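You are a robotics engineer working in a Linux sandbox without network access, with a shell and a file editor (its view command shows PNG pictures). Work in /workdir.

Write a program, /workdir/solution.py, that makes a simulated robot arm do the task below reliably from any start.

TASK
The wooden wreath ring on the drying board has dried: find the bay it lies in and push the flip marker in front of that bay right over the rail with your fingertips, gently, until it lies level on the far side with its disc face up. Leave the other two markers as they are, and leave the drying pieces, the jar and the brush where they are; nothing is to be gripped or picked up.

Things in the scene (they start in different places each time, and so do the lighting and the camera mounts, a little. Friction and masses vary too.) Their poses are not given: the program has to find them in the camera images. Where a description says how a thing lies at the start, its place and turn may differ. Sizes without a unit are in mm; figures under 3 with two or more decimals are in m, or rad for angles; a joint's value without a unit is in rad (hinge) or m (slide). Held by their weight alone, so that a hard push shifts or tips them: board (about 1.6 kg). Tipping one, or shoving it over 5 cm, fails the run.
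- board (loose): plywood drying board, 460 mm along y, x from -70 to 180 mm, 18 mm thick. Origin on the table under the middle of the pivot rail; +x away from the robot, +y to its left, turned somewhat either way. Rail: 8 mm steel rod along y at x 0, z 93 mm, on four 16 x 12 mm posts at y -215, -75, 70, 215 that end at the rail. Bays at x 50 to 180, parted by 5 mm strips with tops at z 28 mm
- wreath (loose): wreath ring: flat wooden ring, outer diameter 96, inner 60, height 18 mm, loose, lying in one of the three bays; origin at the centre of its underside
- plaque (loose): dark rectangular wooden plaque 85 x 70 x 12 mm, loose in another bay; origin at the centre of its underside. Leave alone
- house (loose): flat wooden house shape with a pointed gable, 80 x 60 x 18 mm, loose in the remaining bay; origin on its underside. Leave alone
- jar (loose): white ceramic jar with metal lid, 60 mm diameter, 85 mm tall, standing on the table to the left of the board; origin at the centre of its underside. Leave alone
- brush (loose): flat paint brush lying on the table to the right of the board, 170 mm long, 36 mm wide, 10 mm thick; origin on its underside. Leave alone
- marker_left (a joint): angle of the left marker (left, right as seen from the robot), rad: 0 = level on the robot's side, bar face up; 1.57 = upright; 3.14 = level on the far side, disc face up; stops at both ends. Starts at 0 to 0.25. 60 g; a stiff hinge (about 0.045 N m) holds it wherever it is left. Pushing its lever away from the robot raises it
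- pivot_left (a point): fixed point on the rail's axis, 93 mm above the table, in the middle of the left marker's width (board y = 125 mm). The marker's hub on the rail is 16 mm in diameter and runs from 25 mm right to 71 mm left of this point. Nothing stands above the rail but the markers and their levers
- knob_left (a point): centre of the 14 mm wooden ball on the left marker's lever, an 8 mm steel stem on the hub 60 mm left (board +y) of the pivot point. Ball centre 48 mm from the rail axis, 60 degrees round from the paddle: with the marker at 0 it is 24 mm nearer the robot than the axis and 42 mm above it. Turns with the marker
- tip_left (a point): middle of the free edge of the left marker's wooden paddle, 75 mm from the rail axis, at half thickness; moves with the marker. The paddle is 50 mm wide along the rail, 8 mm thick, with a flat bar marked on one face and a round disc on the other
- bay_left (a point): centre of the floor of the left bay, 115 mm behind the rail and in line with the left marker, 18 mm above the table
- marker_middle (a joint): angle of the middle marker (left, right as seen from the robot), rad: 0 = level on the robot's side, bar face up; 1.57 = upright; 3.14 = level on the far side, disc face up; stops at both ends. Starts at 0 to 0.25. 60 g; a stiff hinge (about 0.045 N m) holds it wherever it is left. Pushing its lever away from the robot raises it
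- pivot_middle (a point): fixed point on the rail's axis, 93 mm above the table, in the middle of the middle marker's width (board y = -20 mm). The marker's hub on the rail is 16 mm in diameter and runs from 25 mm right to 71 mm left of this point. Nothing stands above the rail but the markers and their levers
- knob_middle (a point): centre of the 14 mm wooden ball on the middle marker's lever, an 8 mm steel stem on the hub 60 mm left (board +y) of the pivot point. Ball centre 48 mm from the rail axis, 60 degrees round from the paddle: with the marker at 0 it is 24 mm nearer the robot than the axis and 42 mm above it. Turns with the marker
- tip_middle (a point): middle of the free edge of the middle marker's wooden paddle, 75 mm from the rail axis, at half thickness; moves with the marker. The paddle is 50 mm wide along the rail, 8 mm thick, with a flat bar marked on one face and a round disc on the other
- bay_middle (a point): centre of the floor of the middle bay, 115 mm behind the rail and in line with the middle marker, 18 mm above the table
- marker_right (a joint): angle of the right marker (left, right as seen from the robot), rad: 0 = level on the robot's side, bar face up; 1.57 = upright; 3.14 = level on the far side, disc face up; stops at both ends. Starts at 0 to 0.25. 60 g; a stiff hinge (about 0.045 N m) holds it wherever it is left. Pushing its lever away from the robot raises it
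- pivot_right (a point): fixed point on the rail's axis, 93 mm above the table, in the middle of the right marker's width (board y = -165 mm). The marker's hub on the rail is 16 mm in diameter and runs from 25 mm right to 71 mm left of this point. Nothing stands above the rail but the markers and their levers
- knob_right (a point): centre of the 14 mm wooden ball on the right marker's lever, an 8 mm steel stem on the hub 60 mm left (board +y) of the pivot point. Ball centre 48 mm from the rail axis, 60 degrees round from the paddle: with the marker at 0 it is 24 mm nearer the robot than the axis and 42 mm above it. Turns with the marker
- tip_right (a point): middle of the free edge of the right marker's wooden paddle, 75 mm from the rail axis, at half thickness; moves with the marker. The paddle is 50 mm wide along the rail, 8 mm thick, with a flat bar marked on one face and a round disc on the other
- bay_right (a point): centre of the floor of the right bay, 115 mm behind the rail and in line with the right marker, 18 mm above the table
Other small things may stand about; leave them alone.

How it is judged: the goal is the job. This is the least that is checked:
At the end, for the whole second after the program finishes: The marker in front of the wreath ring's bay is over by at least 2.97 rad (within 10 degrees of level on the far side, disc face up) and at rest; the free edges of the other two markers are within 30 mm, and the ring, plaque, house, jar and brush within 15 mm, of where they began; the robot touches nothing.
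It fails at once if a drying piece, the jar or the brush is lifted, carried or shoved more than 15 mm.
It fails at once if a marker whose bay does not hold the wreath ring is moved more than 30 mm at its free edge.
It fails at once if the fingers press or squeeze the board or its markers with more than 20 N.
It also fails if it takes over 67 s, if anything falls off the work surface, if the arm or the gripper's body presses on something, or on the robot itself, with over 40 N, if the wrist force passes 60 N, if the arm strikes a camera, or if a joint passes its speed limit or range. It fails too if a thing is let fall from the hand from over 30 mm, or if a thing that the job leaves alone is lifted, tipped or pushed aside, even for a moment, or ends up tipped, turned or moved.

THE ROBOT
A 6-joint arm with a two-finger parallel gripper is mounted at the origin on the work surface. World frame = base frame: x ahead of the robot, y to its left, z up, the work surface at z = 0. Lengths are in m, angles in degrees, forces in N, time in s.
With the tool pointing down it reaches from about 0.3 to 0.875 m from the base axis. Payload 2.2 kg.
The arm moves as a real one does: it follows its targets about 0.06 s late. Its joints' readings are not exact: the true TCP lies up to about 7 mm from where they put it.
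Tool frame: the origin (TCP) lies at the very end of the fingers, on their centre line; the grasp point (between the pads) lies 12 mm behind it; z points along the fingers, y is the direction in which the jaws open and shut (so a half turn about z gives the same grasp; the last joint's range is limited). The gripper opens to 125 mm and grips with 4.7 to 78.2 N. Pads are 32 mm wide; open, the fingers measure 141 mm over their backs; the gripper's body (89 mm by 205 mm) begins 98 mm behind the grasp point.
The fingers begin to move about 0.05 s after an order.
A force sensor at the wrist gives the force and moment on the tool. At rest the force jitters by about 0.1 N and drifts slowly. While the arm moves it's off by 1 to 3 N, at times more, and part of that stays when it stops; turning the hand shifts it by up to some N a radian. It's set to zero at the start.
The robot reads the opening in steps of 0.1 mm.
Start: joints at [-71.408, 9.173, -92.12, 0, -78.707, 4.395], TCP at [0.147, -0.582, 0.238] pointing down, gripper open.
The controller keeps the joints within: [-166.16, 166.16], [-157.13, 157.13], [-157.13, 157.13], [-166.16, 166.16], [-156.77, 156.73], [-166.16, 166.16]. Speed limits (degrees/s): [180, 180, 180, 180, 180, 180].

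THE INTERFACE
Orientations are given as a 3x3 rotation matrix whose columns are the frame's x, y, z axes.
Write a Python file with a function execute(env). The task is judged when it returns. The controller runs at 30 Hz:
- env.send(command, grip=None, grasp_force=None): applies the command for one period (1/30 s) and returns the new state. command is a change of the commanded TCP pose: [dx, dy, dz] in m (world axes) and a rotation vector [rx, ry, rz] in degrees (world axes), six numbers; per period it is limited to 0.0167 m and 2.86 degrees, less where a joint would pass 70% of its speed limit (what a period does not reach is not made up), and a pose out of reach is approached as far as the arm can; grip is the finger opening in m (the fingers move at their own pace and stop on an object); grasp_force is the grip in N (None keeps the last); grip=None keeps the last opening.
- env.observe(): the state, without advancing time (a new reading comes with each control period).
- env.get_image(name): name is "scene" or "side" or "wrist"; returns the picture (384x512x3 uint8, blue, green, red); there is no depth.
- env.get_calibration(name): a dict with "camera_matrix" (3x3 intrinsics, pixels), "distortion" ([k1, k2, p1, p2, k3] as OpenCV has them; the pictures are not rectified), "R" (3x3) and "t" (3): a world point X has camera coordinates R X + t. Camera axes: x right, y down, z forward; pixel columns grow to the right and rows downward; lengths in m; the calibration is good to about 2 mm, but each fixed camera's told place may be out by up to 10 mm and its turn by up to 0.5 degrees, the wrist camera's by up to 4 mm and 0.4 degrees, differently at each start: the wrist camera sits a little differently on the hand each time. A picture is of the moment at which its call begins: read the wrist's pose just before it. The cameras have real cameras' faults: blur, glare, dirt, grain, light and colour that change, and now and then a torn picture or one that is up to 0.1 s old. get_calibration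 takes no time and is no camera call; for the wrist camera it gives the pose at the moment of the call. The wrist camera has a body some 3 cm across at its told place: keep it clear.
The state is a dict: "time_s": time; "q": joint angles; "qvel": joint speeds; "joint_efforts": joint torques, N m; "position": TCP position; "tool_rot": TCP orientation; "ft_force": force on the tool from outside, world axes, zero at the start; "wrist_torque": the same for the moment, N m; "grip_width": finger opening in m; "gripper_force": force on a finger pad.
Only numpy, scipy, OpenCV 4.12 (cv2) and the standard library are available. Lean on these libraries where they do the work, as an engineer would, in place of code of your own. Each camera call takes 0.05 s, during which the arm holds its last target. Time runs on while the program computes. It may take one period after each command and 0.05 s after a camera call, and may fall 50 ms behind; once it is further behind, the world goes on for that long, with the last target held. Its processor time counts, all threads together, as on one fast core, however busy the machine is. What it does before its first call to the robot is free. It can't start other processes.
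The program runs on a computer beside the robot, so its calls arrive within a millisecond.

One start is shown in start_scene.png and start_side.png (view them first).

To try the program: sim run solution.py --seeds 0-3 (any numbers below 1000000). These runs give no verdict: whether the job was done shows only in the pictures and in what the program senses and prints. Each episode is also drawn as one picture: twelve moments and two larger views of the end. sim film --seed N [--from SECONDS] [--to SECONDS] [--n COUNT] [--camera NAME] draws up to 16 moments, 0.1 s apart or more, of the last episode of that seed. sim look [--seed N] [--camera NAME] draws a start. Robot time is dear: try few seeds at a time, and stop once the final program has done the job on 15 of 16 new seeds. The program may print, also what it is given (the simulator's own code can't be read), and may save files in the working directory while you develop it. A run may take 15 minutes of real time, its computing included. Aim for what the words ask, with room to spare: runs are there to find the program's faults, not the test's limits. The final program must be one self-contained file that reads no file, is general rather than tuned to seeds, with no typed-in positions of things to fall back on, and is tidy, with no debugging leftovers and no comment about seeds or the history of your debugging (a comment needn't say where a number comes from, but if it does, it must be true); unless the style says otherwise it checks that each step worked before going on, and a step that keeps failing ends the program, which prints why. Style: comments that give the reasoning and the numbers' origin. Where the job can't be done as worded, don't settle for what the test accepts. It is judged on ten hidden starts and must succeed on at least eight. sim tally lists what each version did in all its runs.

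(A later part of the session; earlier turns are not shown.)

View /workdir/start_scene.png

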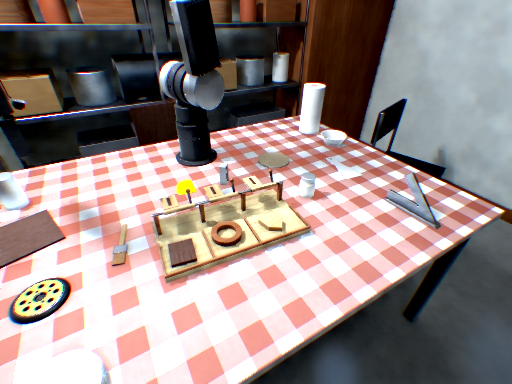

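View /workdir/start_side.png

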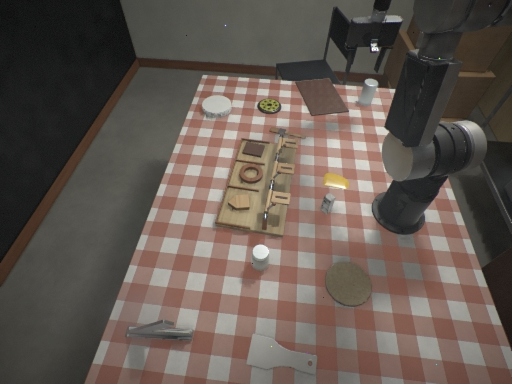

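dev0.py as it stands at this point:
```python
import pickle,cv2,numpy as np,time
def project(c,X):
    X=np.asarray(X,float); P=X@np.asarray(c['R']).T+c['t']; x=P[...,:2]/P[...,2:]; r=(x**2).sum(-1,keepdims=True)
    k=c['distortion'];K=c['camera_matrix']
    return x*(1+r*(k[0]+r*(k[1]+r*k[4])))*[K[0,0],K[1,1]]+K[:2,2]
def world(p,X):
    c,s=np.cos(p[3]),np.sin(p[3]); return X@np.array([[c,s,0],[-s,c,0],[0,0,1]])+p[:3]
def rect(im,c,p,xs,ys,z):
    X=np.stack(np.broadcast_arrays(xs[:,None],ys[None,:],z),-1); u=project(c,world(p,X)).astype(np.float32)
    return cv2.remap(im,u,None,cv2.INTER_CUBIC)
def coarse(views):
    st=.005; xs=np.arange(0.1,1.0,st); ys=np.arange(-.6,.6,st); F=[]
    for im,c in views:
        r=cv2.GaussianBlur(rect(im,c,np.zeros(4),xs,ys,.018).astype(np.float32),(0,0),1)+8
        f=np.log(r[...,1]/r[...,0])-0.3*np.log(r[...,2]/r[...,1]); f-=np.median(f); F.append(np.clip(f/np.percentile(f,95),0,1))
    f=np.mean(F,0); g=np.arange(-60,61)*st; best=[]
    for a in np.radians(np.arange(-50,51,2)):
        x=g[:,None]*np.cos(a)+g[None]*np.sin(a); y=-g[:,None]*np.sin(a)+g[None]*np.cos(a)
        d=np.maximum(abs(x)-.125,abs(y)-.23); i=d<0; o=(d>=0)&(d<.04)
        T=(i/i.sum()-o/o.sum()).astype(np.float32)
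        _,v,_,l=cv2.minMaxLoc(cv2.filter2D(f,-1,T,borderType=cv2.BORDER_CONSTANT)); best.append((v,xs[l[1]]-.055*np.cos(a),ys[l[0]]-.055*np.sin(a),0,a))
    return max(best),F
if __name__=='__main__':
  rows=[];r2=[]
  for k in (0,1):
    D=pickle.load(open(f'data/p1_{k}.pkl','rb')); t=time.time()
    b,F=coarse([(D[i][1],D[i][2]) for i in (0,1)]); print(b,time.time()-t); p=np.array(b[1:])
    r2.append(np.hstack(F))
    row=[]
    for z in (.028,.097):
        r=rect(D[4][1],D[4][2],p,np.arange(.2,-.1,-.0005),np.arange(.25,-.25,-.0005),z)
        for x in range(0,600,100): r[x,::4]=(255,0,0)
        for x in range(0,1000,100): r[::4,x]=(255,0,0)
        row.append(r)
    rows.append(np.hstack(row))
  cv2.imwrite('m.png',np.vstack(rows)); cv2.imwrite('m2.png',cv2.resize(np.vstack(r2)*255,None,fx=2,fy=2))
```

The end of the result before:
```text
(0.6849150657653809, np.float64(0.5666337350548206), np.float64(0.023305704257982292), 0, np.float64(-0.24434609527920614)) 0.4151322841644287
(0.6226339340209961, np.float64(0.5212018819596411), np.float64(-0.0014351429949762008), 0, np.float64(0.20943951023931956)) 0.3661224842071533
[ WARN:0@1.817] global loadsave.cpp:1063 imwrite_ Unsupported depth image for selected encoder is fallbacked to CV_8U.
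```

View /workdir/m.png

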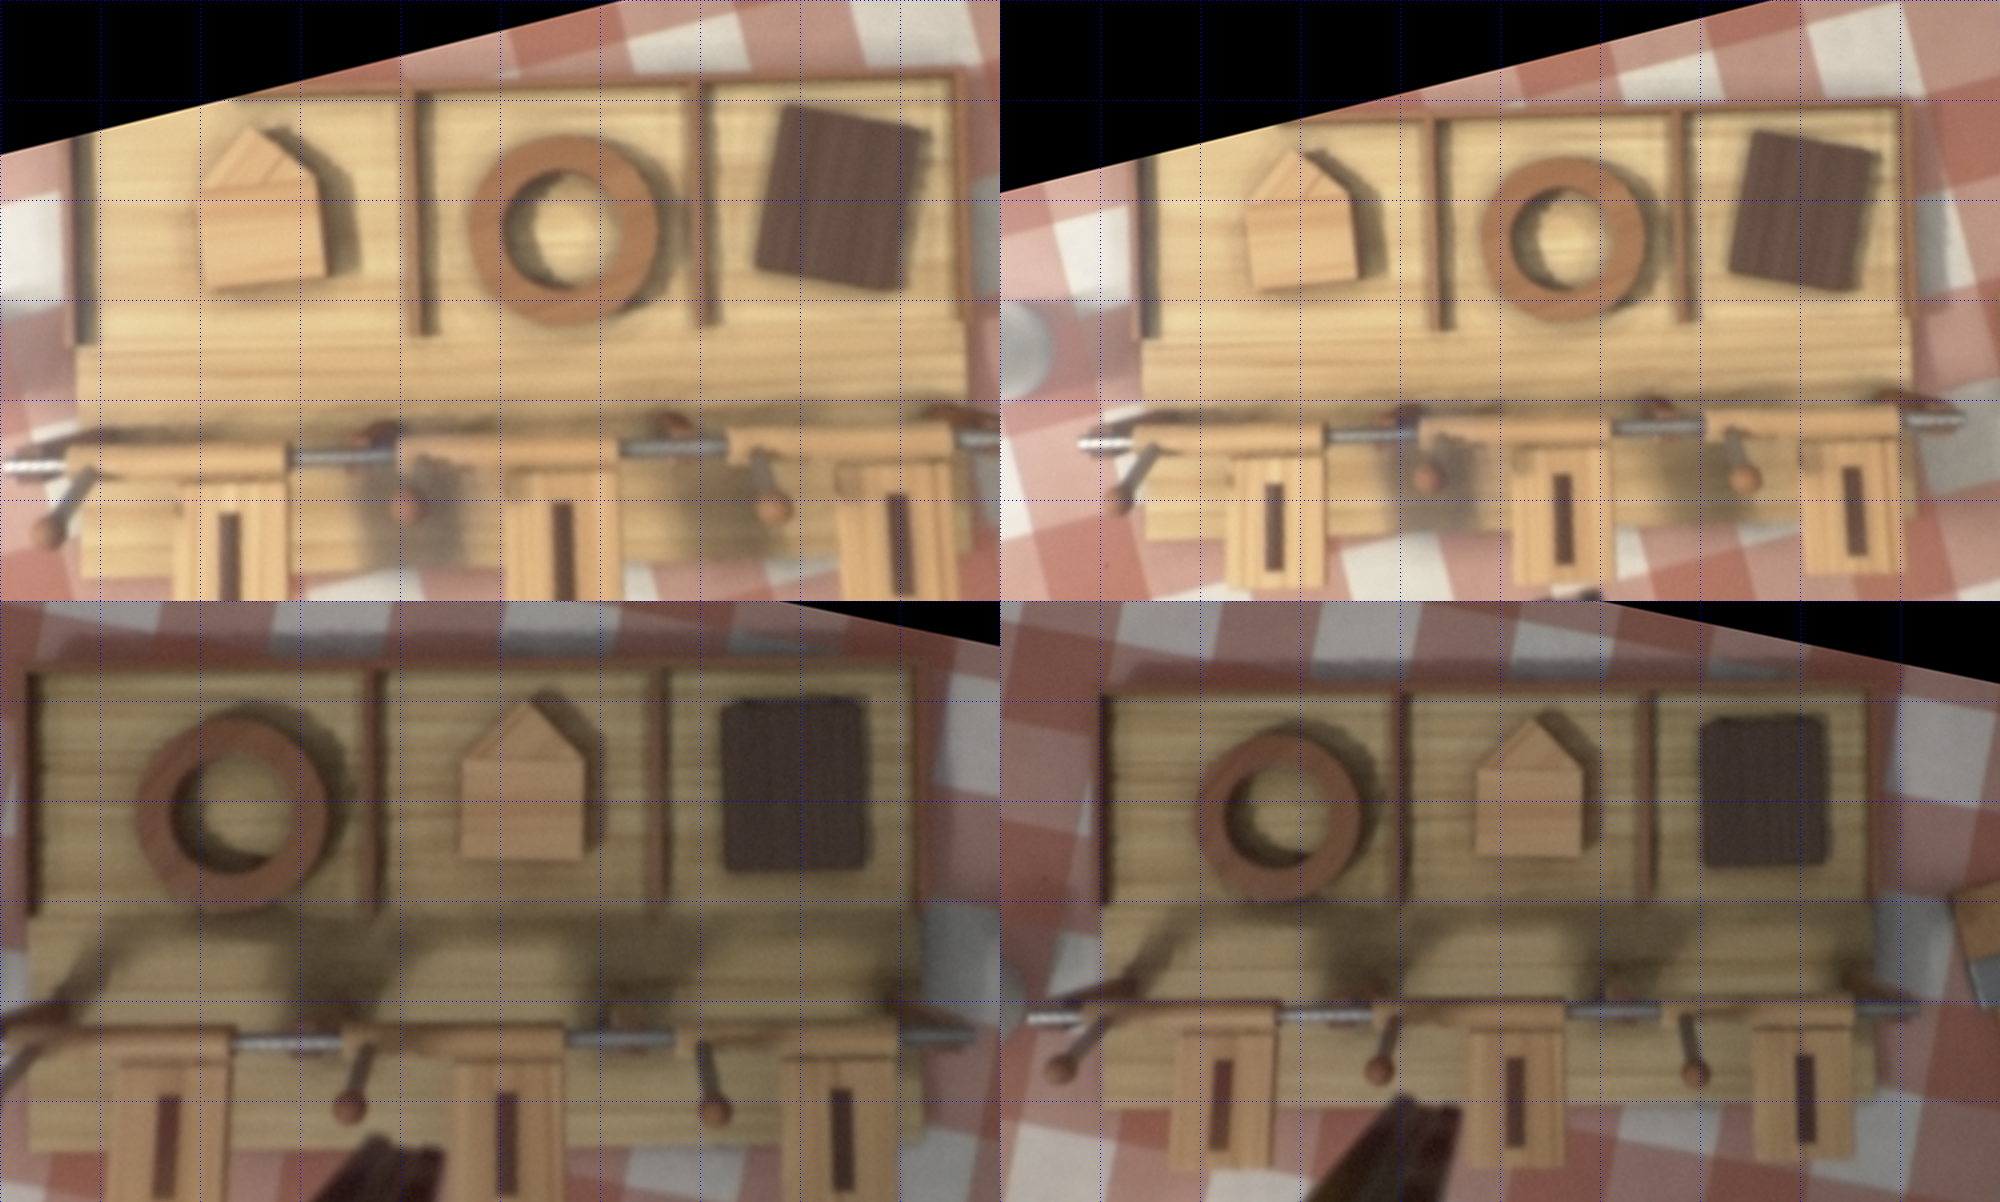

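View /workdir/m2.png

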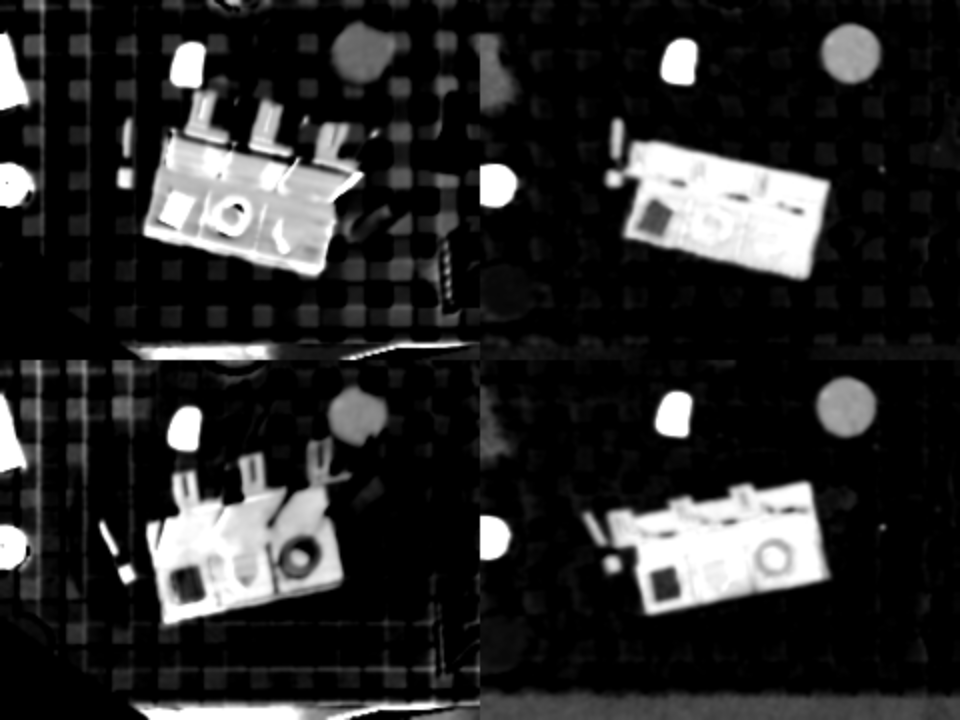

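```bash
cd /workdir; cat > solution.py <<'E'
"""Flip the marker in front of the bay that holds the wreath ring.

1. The fixed cameras give the board's rough place.
2. Wrist pictures along the rail give its exact pose and the ring's bay. They
   are taken with the hand turned as it is for pushing, so most of the arm's
   own position error is common to looking and pushing and drops out.
3. The shut fingers push the lever until the paddle is past upright. The lever
   then dives under rail height, so they change to the paddle and lay it down
   until they feel its stop. The marker's angle is measured after each push.

Board frame: origin under the rail's middle, x away from the robot, y to its
left. A board pose is (x, y, z, yaw); z takes up the arm's height error.
Lengths are in m and angles in rad.
"""
from collections import namedtuple

import cv2
import numpy as np
from scipy.optimize import minimize
from scipy.spatial.transform import Rotation

# Sizes from the task description.
BOARD_X, BOARD_HALF_Y, BOARD_Z = (-0.070, 0.180), 0.230, 0.018
RAIL_Z, RAIL_RADIUS = 0.093, 0.004
NAMES = ("right", "middle", "left")
MARKER_Y = (-0.165, -0.020, 0.125)
HUB_Y = (-0.025, 0.071)
PADDLE_LENGTH, PADDLE_HALF_WIDTH, PADDLE_HALF_THICK = 0.075, 0.025, 0.004
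KNOB_Y, KNOB_ARM, KNOB_RADIUS, KNOB_LEAD = 0.060, 0.048, 0.007, np.radians(60)
STEM_RADIUS = 0.004
START_ANGLE = 0.125                     # middle of the 0 to 0.25 start range
BAY_X, STRIP_X, STRIP_Z, STRIP_HALF = 0.115, (0.050, 0.180), 0.028, 0.0025
STRIP_Y = (-0.0925, 0.0525)             # midway between the markers
RING_INNER, RING_OUTER, RING_Z = 0.030, 0.048, 0.036
FINGER_HALF = 0.008                     # shut: one finger, (141 - 125) / 2 mm

# The marks on the paddles, measured in rectified wrist pictures.
MARK_ARM, BAR_HALF_LENGTH, BAR_HALF_WIDTH, DISC_RADIUS = 0.045, 0.022, 0.0045, 0.015

RATE = 30                               # control periods per second
TRAVEL_Z = 0.21                         # 42 mm above an upright paddle
PUSH_SPEED = 0.04
FORCE_LIMIT = 10.0                      # N, half of what the markers may take
STOP_FORCE = 2.5                        # N; the hinge gives way at about 1 N
UPRIGHT = np.radians(80)                # from here the fingers fit behind the paddle
LEVEL = np.radians(174)
ATTEMPTS = 3

DARK, RED, GREY = range(3)              # channels of View.cues
View = namedtuple("View", "cues calibration centre")


class Failure(Exception):
    """A step did not work and going on would not be safe."""


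# ---------------------------------------------------------------- geometry

def turn(yaw):
    c, s = np.cos(yaw), np.sin(yaw)
    return np.array([[c, -s, 0], [s, c, 0], [0, 0, 1]])


def to_world(pose, points):
    return np.asarray(points) @ turn(pose[3]).T + pose[:3]


def to_board(pose, points):
    return (points - pose[:3]) @ turn(pose[3])


def pivot(marker):
    return np.array([0, MARKER_Y[marker], RAIL_Z])


def spoke(angle):
    """Direction away from the rail: 0 towards the robot, pi / 2 up."""
    return np.array([-np.cos(angle), 0, np.sin(angle)])


def grid(xs, ys, z):
    return np.stack(np.broadcast_arrays(xs[:, None], ys[None, :], z), axis=-1)


def project(calibration, points):
    """Pixels of world points (cv2.projectPoints is too slow for the searches:
    it always works out the Jacobian as well)."""
    p = points @ np.transpose(calibration["R"]) + calibration["t"]
    x, y = p[..., 0] / p[..., 2], p[..., 1] / p[..., 2]
    k1, k2, p1, p2, k3 = calibration["distortion"]
    r2 = np.minimum(x * x + y * y, 1.5)     # the polynomial folds back far out
    radial = 1 + r2 * (k1 + r2 * (k2 + r2 * k3))
    k = calibration["camera_matrix"]
    u = k[0][0] * (x * radial + 2 * p1 * x * y + p2 * (r2 + 2 * x * x)) + k[0][2]
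    v = k[1][1] * (y * radial + 2 * p2 * x * y + p1 * (r2 + 2 * y * y)) + k[1][2]
    return np.stack([u, v], axis=-1).astype(np.float32)


def sample(image, calibration, points):
    """Image values at a 2-D array of world points; NaN where unseen."""
    return cv2.remap(image, project(calibration, points), None, cv2.INTER_LINEAR,
                     borderValue=(np.nan,) * 4)


# ---------------------------------------------------------------- pictures

def log_picture(env, camera):
    """Log of blue, green, red, so that differences ignore the light's level
    and tint. The median of three drops a torn picture and some grain."""
    image = np.median([env.get_image(camera) for _ in range(3)], axis=0)
    return np.log(cv2.GaussianBlur(image.astype(np.float32), (0, 0), 0.8) + 8)


def wrist_view(env):
    state, calibration = env.observe(), env.get_calibration("wrist")
    b, g, r = cv2.split(log_picture(env, "wrist"))
    # Each cue is scaled so that a clear edge is a step of about 1.
    cues = cv2.merge([-(r + g) / 2 / 0.35, (r - g) / 0.10, (b - r) / 0.25])
    # Blank out the shut fingers and the gripper's body, with a margin.
    fingers = [(x, y * w, z) for x in (-0.02, 0.02) for y in (-1, 1)
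               for w, z in ((0.013, 0.005), (0.020, -0.100))]
    body = [(x, y, -0.110) for x in (-0.045, 0.047) for y in (-0.105, 0.105)]
    body += [(x, y, -0.095) for x in (-0.02, 0.025) for y in (-0.105, 0.105)]
    hidden = np.zeros(g.shape, np.uint8)
    for part in (fingers, body):
        corners = np.array(part) @ np.transpose(state["tool_rot"]) + state["position"]
        outline = cv2.convexHull(project(calibration, corners).astype(np.int32))
        cv2.fillConvexPoly(hidden, outline, 1)
    cues[hidden > 0] = np.nan
    return View(cues, calibration, -np.transpose(calibration["R"]) @ calibration["t"])


# ---------------------------------------------------------------- edge model
# An edge sample is a row: point (3), outward direction (3), cue, weight. The
# cue is higher inside the edge than outside it.

def edge_rows(points, outward, cue, weight):
    n = len(points)
    return np.column_stack([points, np.broadcast_to(outward, (n, 3)),
                            np.full(n, cue), np.full(n, weight)])


def band(start, end, across, half_width, cue, count, weight=1.0):
    """Both long edges of a straight band."""
    line, across = np.linspace(start, end, count), np.asarray(across)
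    return np.vstack([edge_rows(line + s * half_width * across, s * across, cue, weight)
                      for s in (-1, 1)])


def circle(centre, u, v, radius, cue, count, weight=1.0):
    a = np.linspace(0, 2 * np.pi, count, endpoint=False)[:, None]
    outward = np.cos(a) * u + np.sin(a) * v
    return edge_rows(centre + radius * outward, outward, cue, weight)


def unit(vector):
    return vector / np.linalg.norm(vector)


def board_edges(eye):
    """The bare rail between the hubs and the strips between the bays, as seen
    from the point eye in the board frame."""
    across_rail = unit(np.array([eye[2] - RAIL_Z, 0, -eye[0]]))
    rails = [band(pivot(i) + (0, HUB_Y[1] + 0.004, 0), pivot(i + 1) + (0, HUB_Y[0] - 0.004, 0),
                  across_rail, RAIL_RADIUS, GREY, 10) for i in (0, 1)]
    strips = [band((STRIP_X[0] + 0.005, y, STRIP_Z), (STRIP_X[1] - 0.010, y, STRIP_Z),
                   (0, 1, 0), STRIP_HALF, RED, 10, 0.5) for y in STRIP_Y]
    return np.vstack(rails + strips)


def marker_edges(marker, angle, eye):
    """A marker's knob, its stem and the mark on the face turned to the eye."""
    axis, along = pivot(marker), np.array([0.0, 1.0, 0.0])
    lever = spoke(angle + KNOB_LEAD)
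    foot = axis + KNOB_Y * along
    knob = foot + KNOB_ARM * lever
    sight = unit(eye - knob)
    u = unit(np.cross(sight, along))
    edges = [circle(knob, u, np.cross(sight, u), KNOB_RADIUS, RED, 14)]
    across = np.cross(sight, lever)
    side_on = np.linalg.norm(across)
    edges.append(band(foot + 0.016 * lever, foot + 0.036 * lever, across / side_on,
                      STEM_RADIUS, GREY, 4, side_on))

    out, bar_normal = spoke(angle), spoke(angle + np.pi / 2)
    mark = axis + MARK_ARM * out
    facing = unit(eye - mark) @ bar_normal
    mark = mark + np.sign(facing) * PADDLE_HALF_THICK * bar_normal
    if facing > 0:
        length, width = BAR_HALF_LENGTH, BAR_HALF_WIDTH
        edges.append(band(mark - 0.9 * length * out, mark + 0.9 * length * out,
                          along, width, DARK, 8, facing))
        edges.append(band(mark - 0.4 * width * along, mark + 0.4 * width * along,
                          out, length, DARK, 3, facing))
    else:
        edges.append(circle(mark, out, along, DISC_RADIUS, DARK, 22, -facing))
    return np.vstack(edges)


def scene_edges(angles, eye):
    return np.vstack([board_edges(eye)]
                     + [marker_edges(i, angle, eye) for i, angle in enumerate(angles)])


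def match(view, edges, poses, reach=0.002):
    """For each pose, the summed contrast across the edges, between points
    `reach` to either side, and the weight of the edges in sight. Contrast
    saturates so that no single glint or shadow can outvote the rest."""
    points, step = edges[:, :3], reach * edges[:, 3:6]
    pairs = np.vstack([points - step, points + step])
    values = sample(view.cues, view.calibration,
                    np.array([to_world(pose, pairs) for pose in poses]))
    n, cue = len(edges), edges[:, 6].astype(int)
    contrast = np.tanh(values[:, np.arange(n), cue] - values[:, n + np.arange(n), cue])
    return np.nan_to_num(contrast) @ edges[:, 7], np.isfinite(contrast) @ edges[:, 7]


# ---------------------------------------------------------------- perception

def rough_board_pose(env):
    """Slide the board's outline over a map of how yellow the table is (plywood
    is yellow, the cloth is not). Good to about 25 mm and 3 degrees."""
    cell = 0.005
    xs, ys = np.arange(0.1, 1.0, cell), np.arange(-0.6, 0.6, cell)   # the arm's reach
    maps = []
    for camera in ("scene", "side"):
        b, g, r = cv2.split(log_picture(env, camera))
        yellow = sample(g - b - 0.3 * (r - g), env.get_calibration(camera), grid(xs, ys, BOARD_Z))
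        yellow = np.nan_to_num(yellow - np.nanmedian(yellow))
        # The board covers a tenth of the map, so the 95th percentile lies on it.
        maps.append(np.clip(yellow / max(np.percentile(yellow, 95), 0.01), 0, 1))
    yellow = np.mean(maps, axis=0).astype(np.float32)

    span = np.arange(-60, 61) * cell
    best_score, best_pose = -np.inf, None
    for yaw in np.radians(np.arange(-46, 47, 2)):
        local = np.abs(grid(span, span, 0) @ turn(yaw))
        outside = np.maximum(local[..., 0] - np.ptp(BOARD_X) / 2, local[..., 1] - BOARD_HALF_Y)
        board, rim = outside < 0, (outside >= 0) & (outside < 0.04)
        kernel = (board / board.sum() - rim / rim.sum()).astype(np.float32)
        response = cv2.filter2D(yellow, -1, kernel, borderType=cv2.BORDER_CONSTANT)
        _, score, _, (col, row) = cv2.minMaxLoc(response)
        if score > best_score:
            origin = (xs[row], ys[col], 0) - turn(yaw)[:, 0] * np.mean(BOARD_X)
            best_score, best_pose = score, np.append(origin, yaw)
    if best_score < 0.25:
        raise Failure(f"no board in the fixed cameras (score {best_score:.2f})")
    return best_pose


def fit_board(views, rough):
    """Board pose and the three start angles from wrist views: a grid search
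    over the rough pose's error, then a local refinement."""
    eyes = [to_board(rough, view.centre) for view in views]
    shifts = np.arange(-0.036, 0.037, 0.004)
    poses = rough + [(x, y, 0, yaw) for x in shifts for y in shifts
                     for yaw in np.radians(np.arange(-4.5, 4.6, 1.5))]
    scores = sum(match(view, scene_edges([START_ANGLE] * 3, eye)[::2], poses, 0.004)[0]
                 for view, eye in zip(views, eyes))
    pose, angles = poses[np.argmax(scores)], np.full(3, START_ANGLE)

    scale = np.array([0.003, 0.003, 0.004, 0.015])     # steps of like effect on the picture
    for reach in (0.004, 0.002, 0.002):
        edges = [scene_edges(angles, to_board(pose, view.centre)) for view in views]

        def cost(step):
            return -sum(match(v, e, [pose + step * scale], reach)[0][0]
                        for v, e in zip(views, edges))

        result = minimize(cost, np.zeros(4), method="Nelder-Mead", options={
            "initial_simplex": np.vstack([np.zeros(4), np.eye(4)]), "xatol": 0.05, "fatol": 0.1})
        pose = pose + result.x * scale
        angles = [marker_angle(views, pose, i, np.arange(0, 0.26, 0.025))[0] for i in range(3)]
    seen = sum(match(v, e, [pose])[1][0] for v, e in zip(views, edges))
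    return pose, -result.fun / max(seen, 1)


def marker_angle(views, pose, marker, candidates):
    """The candidate angle that fits best, and its mean edge contrast."""
    eyes = [to_board(pose, view.centre) for view in views]
    fits = np.array([sum(np.ravel(match(view, marker_edges(marker, angle, eye), [pose]))
                         for view, eye in zip(views, eyes)) for angle in candidates])
    score, seen = fits[np.argmax(fits[:, 0])]
    return candidates[np.argmax(fits[:, 0])], score / max(seen, 1)


def ring_score(view, pose, bay):
    """How much redder a ring-sized band in the bay is than both its hole and
    its surroundings. The plaque and the house have no hole and score near 0."""
    centres = grid(BAY_X + np.arange(-0.024, 0.025, 0.003),
                   MARKER_Y[bay] + np.arange(-0.036, 0.037, 0.003), RING_Z).reshape(-1, 1, 3)
    a = np.linspace(0, 2 * np.pi, 32, endpoint=False)
    outward = np.column_stack([np.cos(a), np.sin(a), 0 * a])
    hole, wood, around = (
        sample(view.cues, view.calibration, to_world(pose, centres + radius * outward))[..., RED]
        for radius in (RING_INNER / 2, (RING_INNER + RING_OUTER) / 2, RING_OUTER + 0.007))
    contrast = np.nan_to_num(np.minimum(wood - hole, wood - around))
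    return np.median(contrast, axis=1).max()


# ---------------------------------------------------------------- motion

class Arm:
    """Moves the shut hand along straight lines, watching the wrist force."""

    def __init__(self, env):
        self.env = env
        self.settle()

    def step(self, shift=(0, 0, 0), rotation=(0, 0, 0)):
        self.state = self.env.send(np.r_[shift, np.degrees(rotation)], grip=0.0, grasp_force=10)
        return self.state["ft_force"]

    def rest_force(self):
        """Let the arm come to rest (it runs 0.06 s late) and read the force."""
        return np.mean([self.step() for _ in range(9)][-3:], axis=0)

    def settle(self):
        """Rest in free air and take the pose and the force from there."""
        self.zero = self.rest_force()
        self.position = np.array(self.state["position"])
        self.rotation = Rotation.from_matrix(self.state["tool_rot"])

    def follow(self, points, speed, rotation=None):
        """Go through the points with a smooth start and end. A force over the
        limit makes the hand back off the way it came and ends the job."""
        path = np.vstack([self.position, points])
        along = np.r_[0, np.cumsum(np.linalg.norm(np.diff(path, axis=0), axis=1))]
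        rotation = self.rotation if rotation is None else rotation
        twist = (rotation * self.rotation.inv()).as_rotvec()
        # Cosine timing peaks at pi / 2 times the mean rate. 1.2 rad/s and the
        # speeds used keep within what the controller passes on per period.
        duration = np.pi / 2 * max(along[-1] / speed, np.linalg.norm(twist) / 1.2, 0.2)
        share = (1 - np.cos(np.linspace(0, np.pi, int(duration * RATE) + 2))) / 2
        targets = np.column_stack([np.interp(share * along[-1], along, c) for c in path.T])
        shifts = np.diff(targets, axis=0)
        for i, (shift, part) in enumerate(zip(shifts, np.diff(share))):
            force = np.linalg.norm(self.step(shift, part * twist) - self.zero)
            if force > FORCE_LIMIT:
                for back in shifts[i::-1][:RATE // 2]:
                    self.step(-back)
                raise Failure(f"the hand met an unexpected force of {force:.0f} N")
        self.position, self.rotation = path[-1], rotation

    def travel(self, points, rotation=None, speed=0.3):
        """A move in free air that ends at rest, checked against the readings."""
        self.follow(points, speed, rotation)
        goal = self.position
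        self.settle()
        miss = np.linalg.norm(self.position - goal)
        if miss > 0.005:
            raise Failure(f"the arm stopped {miss * 1000:.0f} mm from its goal")

    def press_down(self, depth):
        """Creep down by at most depth; tell whether something firm was met."""
        start = self.rest_force()
        shift = np.array([0, 0, -0.005 / RATE])     # the 0.1 s lag costs only 0.5 mm
        for _ in range(int(depth / -shift[2])):
            self.position = self.position + shift
            if self.step(shift)[2] - start[2] > STOP_FORCE:
                return True
        return False


def hand_rotation(pose):
    """Fingers down, their 32 mm backs along the rail, the camera to the right."""
    return Rotation.from_matrix(turn(pose[3]) @ [[0, -1, 0], [-1, 0, 0], [0, 0, -1]])


def lookout(pose, x, y):
    """Hand position that puts the wrist camera (82 mm to the side) over board
    y, where the fingers hide nothing within about 90 mm."""
    return to_world(pose, (x, y + 0.082, TRAVEL_Z))


def fingertip_path(pose, marker, y, corners):
    """Hand positions that put the fingers' leading edge on the given (x, z)
    points, counted from the rail's axis, at y from the marker's middle."""
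    return to_world(pose, [pivot(marker) + (x - FINGER_HALF, y, z) for x, z in corners])


def above(point, pose):
    return np.array([point[0], point[1], pose[2] + TRAVEL_Z])


# ---------------------------------------------------------------- the job

def approach(arm, pose):
    """Swing round the base, well above whatever stands on the table."""
    goal, start = lookout(pose, 0.06, MARKER_Y[0]), arm.position
    bearing = np.linspace(np.arctan2(start[1], start[0]), np.arctan2(goal[1], goal[0]), 30)
    radius = np.linspace(np.hypot(*start[:2]), np.hypot(*goal[:2]), 30)
    height = np.linspace(start[2], goal[2], 30) + 0.08 * np.sin(np.linspace(0, np.pi, 30))
    path = np.column_stack([radius * np.cos(bearing), radius * np.sin(bearing), height])
    arm.travel(path[1:], hand_rotation(pose), speed=0.4)


def survey(env, arm, pose):
    """Look at each bay from above; return the board's pose and the ring's bay."""
    for _ in range(ATTEMPTS):
        views = []
        for y in MARKER_Y:
            arm.travel([lookout(pose, 0.06, y)], hand_rotation(pose))
            views.append(wrist_view(env))
        fitted, quality = fit_board(views, pose)
        rings = [ring_score(view, fitted, bay) for bay, view in enumerate(views)]
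        print(f"board pose {np.round(fitted, 4)}, fit {quality:.2f}, rings {np.round(rings, 2)}")
        if quality < 0.35 or abs(fitted[2]) > 0.015:
            continue
        pose = fitted
        second, best = sorted(rings)[1:]
        if best > 0.5 and best > 2 * second:
            return pose, int(np.argmax(rings))
    raise Failure("the wrist camera could not make out the board and the ring's bay")


def measure_marker(env, arm, pose, marker):
    for x in (0.0, -0.04, 0.04):        # another viewpoint gets round glare or dirt
        arm.travel([lookout(pose, x, MARKER_Y[marker])])
        angle, quality = marker_angle([wrist_view(env)], pose, marker,
                                      np.radians(np.arange(0, 181, 2)))
        print(f"marker at {np.degrees(angle):.0f} degrees, fit {quality:.2f}")
        if quality > 0.25:
            return angle
    raise Failure("the wrist camera could not make out the marker")


def push_lever(arm, pose, marker):
    """Sweep over the hub at the knob's y. The start is 15 mm short of the knob
    and 14 mm below its centre; the end leaves the paddle at about 100 degrees,
    and at most the knob slips under the fingertips, so nothing can jam."""
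    path = fingertip_path(pose, marker, KNOB_Y + 0.002,
                          [(-0.046, 0.028), (0.020, 0.028), (0.046, 0.020), (0.036, 0.050)])
    arm.travel([above(path[0], pose)], hand_rotation(pose))
    arm.travel(path[:1], speed=0.12)
    arm.follow(path[1:3], PUSH_SPEED)
    arm.travel([path[3], above(path[3], pose)], speed=0.15)


def push_paddle(arm, pose, marker):
    """Follow the paddle round the rail, 55 mm out so that the fingers neither
    slide on it nor miss its 75 mm edge. The arc ends 10 mm above the level
    paddle, clear of any height error; the rest is done by feel."""
    radius, clearance = 0.055, 0.010
    end = np.pi - np.arcsin((PADDLE_HALF_THICK + clearance) / radius)
    arc = [radius * spoke(a)[::2] for a in np.linspace(np.radians(50), end, 25)]
    path = fingertip_path(pose, marker, 0, arc)
    arm.travel([above(path[0], pose)], hand_rotation(pose))
    arm.travel(path[:1], speed=0.12)
    arm.follow(path[1:], PUSH_SPEED)
    stopped = arm.press_down(2 * clearance)
    height = to_board(pose, arm.position)[2] - RAIL_Z - PADDLE_HALF_THICK
    print(f"stop {'felt' if stopped else 'not felt'} at {height * 1000:+.1f} mm from level")
    arm.travel([above(arm.position, pose)], speed=0.2)
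    return stopped


def flip(env, arm, pose, marker):
    for _ in range(ATTEMPTS):
        push_lever(arm, pose, marker)
        if measure_marker(env, arm, pose, marker) >= UPRIGHT:
            break
    else:
        raise Failure("pushing the lever does not raise the marker")
    for _ in range(ATTEMPTS):
        stopped = push_paddle(arm, pose, marker)
        if measure_marker(env, arm, pose, marker) >= LEVEL and stopped:
            return
    raise Failure("the marker does not come to lie level on its stop")


def execute(env):
    cv2.setNumThreads(1)                # all threads' time is charged anyway
    try:
        arm = Arm(env)
        pose = rough_board_pose(env)
        approach(arm, pose)
        pose, marker = survey(env, arm, pose)
        print(f"the ring lies in the {NAMES[marker]} bay")
        flip(env, arm, pose, marker)
        print("done: the marker lies level on the far side")
    except Failure as failure:
        print(f"stopped: {failure}")
E
cat > rec.py <<'E'
import sys,pickle,glob,numpy as np
sys.path.insert(0,'/workdir')
import solution
class W:
    def __init__(s,e): s.e=e; s.im=[]; s.log=[]
    def __getattr__(s,n): return getattr(s.e,n)
    def get_image(s,n):
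        st=s.e.observe();c=s.e.get_calibration(n);i=s.e.get_image(n); s.im.append((n,i,c,st)); return i
    def send(s,*a,**k):
        st=s.e.send(*a,**k); s.log.append(np.r_[st['time_s'],st['position'],st['ft_force'],st['q']]); return st
def execute(env):
    w=W(env)
    try: solution.execute(w)
    finally:
        import time
        x=w.im[0][2]['t']; f='/workdir/data/r_%02d.pkl'%len(glob.glob('/workdir/data/r_*')); pickle.dump((w.im,np.array(w.log)),open(f,'wb')); print(f)
E
cat > dev1.py <<'E'
import pickle,cv2,numpy as np,time
from solution import *
class Fake:
    def __init__(s,recs): s.r=recs; s.i=0
    def pick(s,n): return [r for r in s.r if r[0]==n]
    def observe(s): return s.r[0][3]
    def get_calibration(s,n): return s.pick(n)[0][2]
    def get_image(s,n): p=s.pick(n); s.i+=1; return p[s.i%len(p)][1]
def draw(im,v,pose,edges,S=2):
    o=cv2.resize(im,None,fx=S,fy=S,interpolation=cv2.INTER_CUBIC)
    o=np.clip(o*(130/o.mean()),0,255).astype(np.uint8)
    m=cv2.resize(np.isnan(v.cues[...,0]).astype(np.uint8),None,fx=S,fy=S,interpolation=cv2.INTER_NEAREST); o[m>0,0]=120
    for u in project(v.calibration,to_world(pose,edges[:,:3])): cv2.circle(o,tuple(np.round((u+.5)*S-.5).astype(int).tolist()),1,(0,255,0),-1)
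    return o
if __name__=='__main__':
  rows=[]
  for k in (0,1):
    D=pickle.load(open(f'data/p1_{k}.pkl','rb')); t=time.time()
    p=rough_board_pose(Fake(D[:4])); print(p,time.time()-t); row=[]
    for i in (4,8):
        v=wrist_view(Fake(D[i:i+2])); t=time.time(); q,ql=fit_board([v],p); print(q,ql,time.time()-t,[ring_score(v,q,b) for b in range(3)])
        A=[marker_angle([v],q,m,np.radians(np.arange(0,181,2))) for m in range(3)]; print(A)
        row.append(draw(D[i][1],v,q,scene_edges([a[0] for a in A],to_board(q,v.centre))))
    rows.append(np.hstack(row))
  cv2.imwrite('m.png',np.vstack(rows))
E
python3 dev1.py
```

View /workdir/m.png

```text
[ 0.56663374  0.0233057   0.         -0.2443461 ] 0.5624468326568604
[ 0.54828464  0.01704815 -0.00461036 -0.219666  ] 0.6126343358621652 0.6262428760528564 [np.float32(-0.0030305386), np.float32(1.4917879), np.float32(0.03760934)]
[(np.float64(0.13962634015954636), np.float64(0.6796532970977784)), (np.float64(0.24434609527920614), np.float64(0.6919442923674056)), (np.float64(0.06981317007977318), np.float64(0.5827810106280608))]
[ 0.54982504  0.02249229 -0.00920663 -0.22105647] 0.7111193607126067 0.3501460552215576 [np.float32(0.0), np.float32(1.4431083), np.float32(0.0)]
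[(np.float64(0.13962634015954636), np.float64(0.741218866164085)), (np.float64(0.2792526803190927), np.float64(0.8584972213615072)), (np.float64(0.0), np.float64(0.0))]
[ 0.51620188 -0.00143514  0.          0.20943951] 0.38542604446411133
[ 0.51224606  0.00933156 -0.00336126  0.2169317 ] 0.6661372133805198 0.3178081512451172 [np.float32(0.10807949), np.float32(0.22487235), np.float32(1.7190626)]
[(np.float64(0.06981317007977318), np.float64(0.754013470988549)), (np.float64(0.17453292519943295), np.float64(0.6714350957251634)), (np.float64(0.4537856055185257), np.float64(0.3861320962452628))]
[ 0.51751534  0.00950245 -0.00631364  0.21707766] 0.8350441305052761 0.31020236015319824 [np.float32(0.0027532578), np.float32(0.1863718), np.float32(0.0)]
[(np.float64(0.06981317007977318), np.float64(0.8574953787800159)), (np.float64(0.20943951023931956), np.float64(0.8849791559306056)), (np.float64(0.0), np.float64(0.0))]
```

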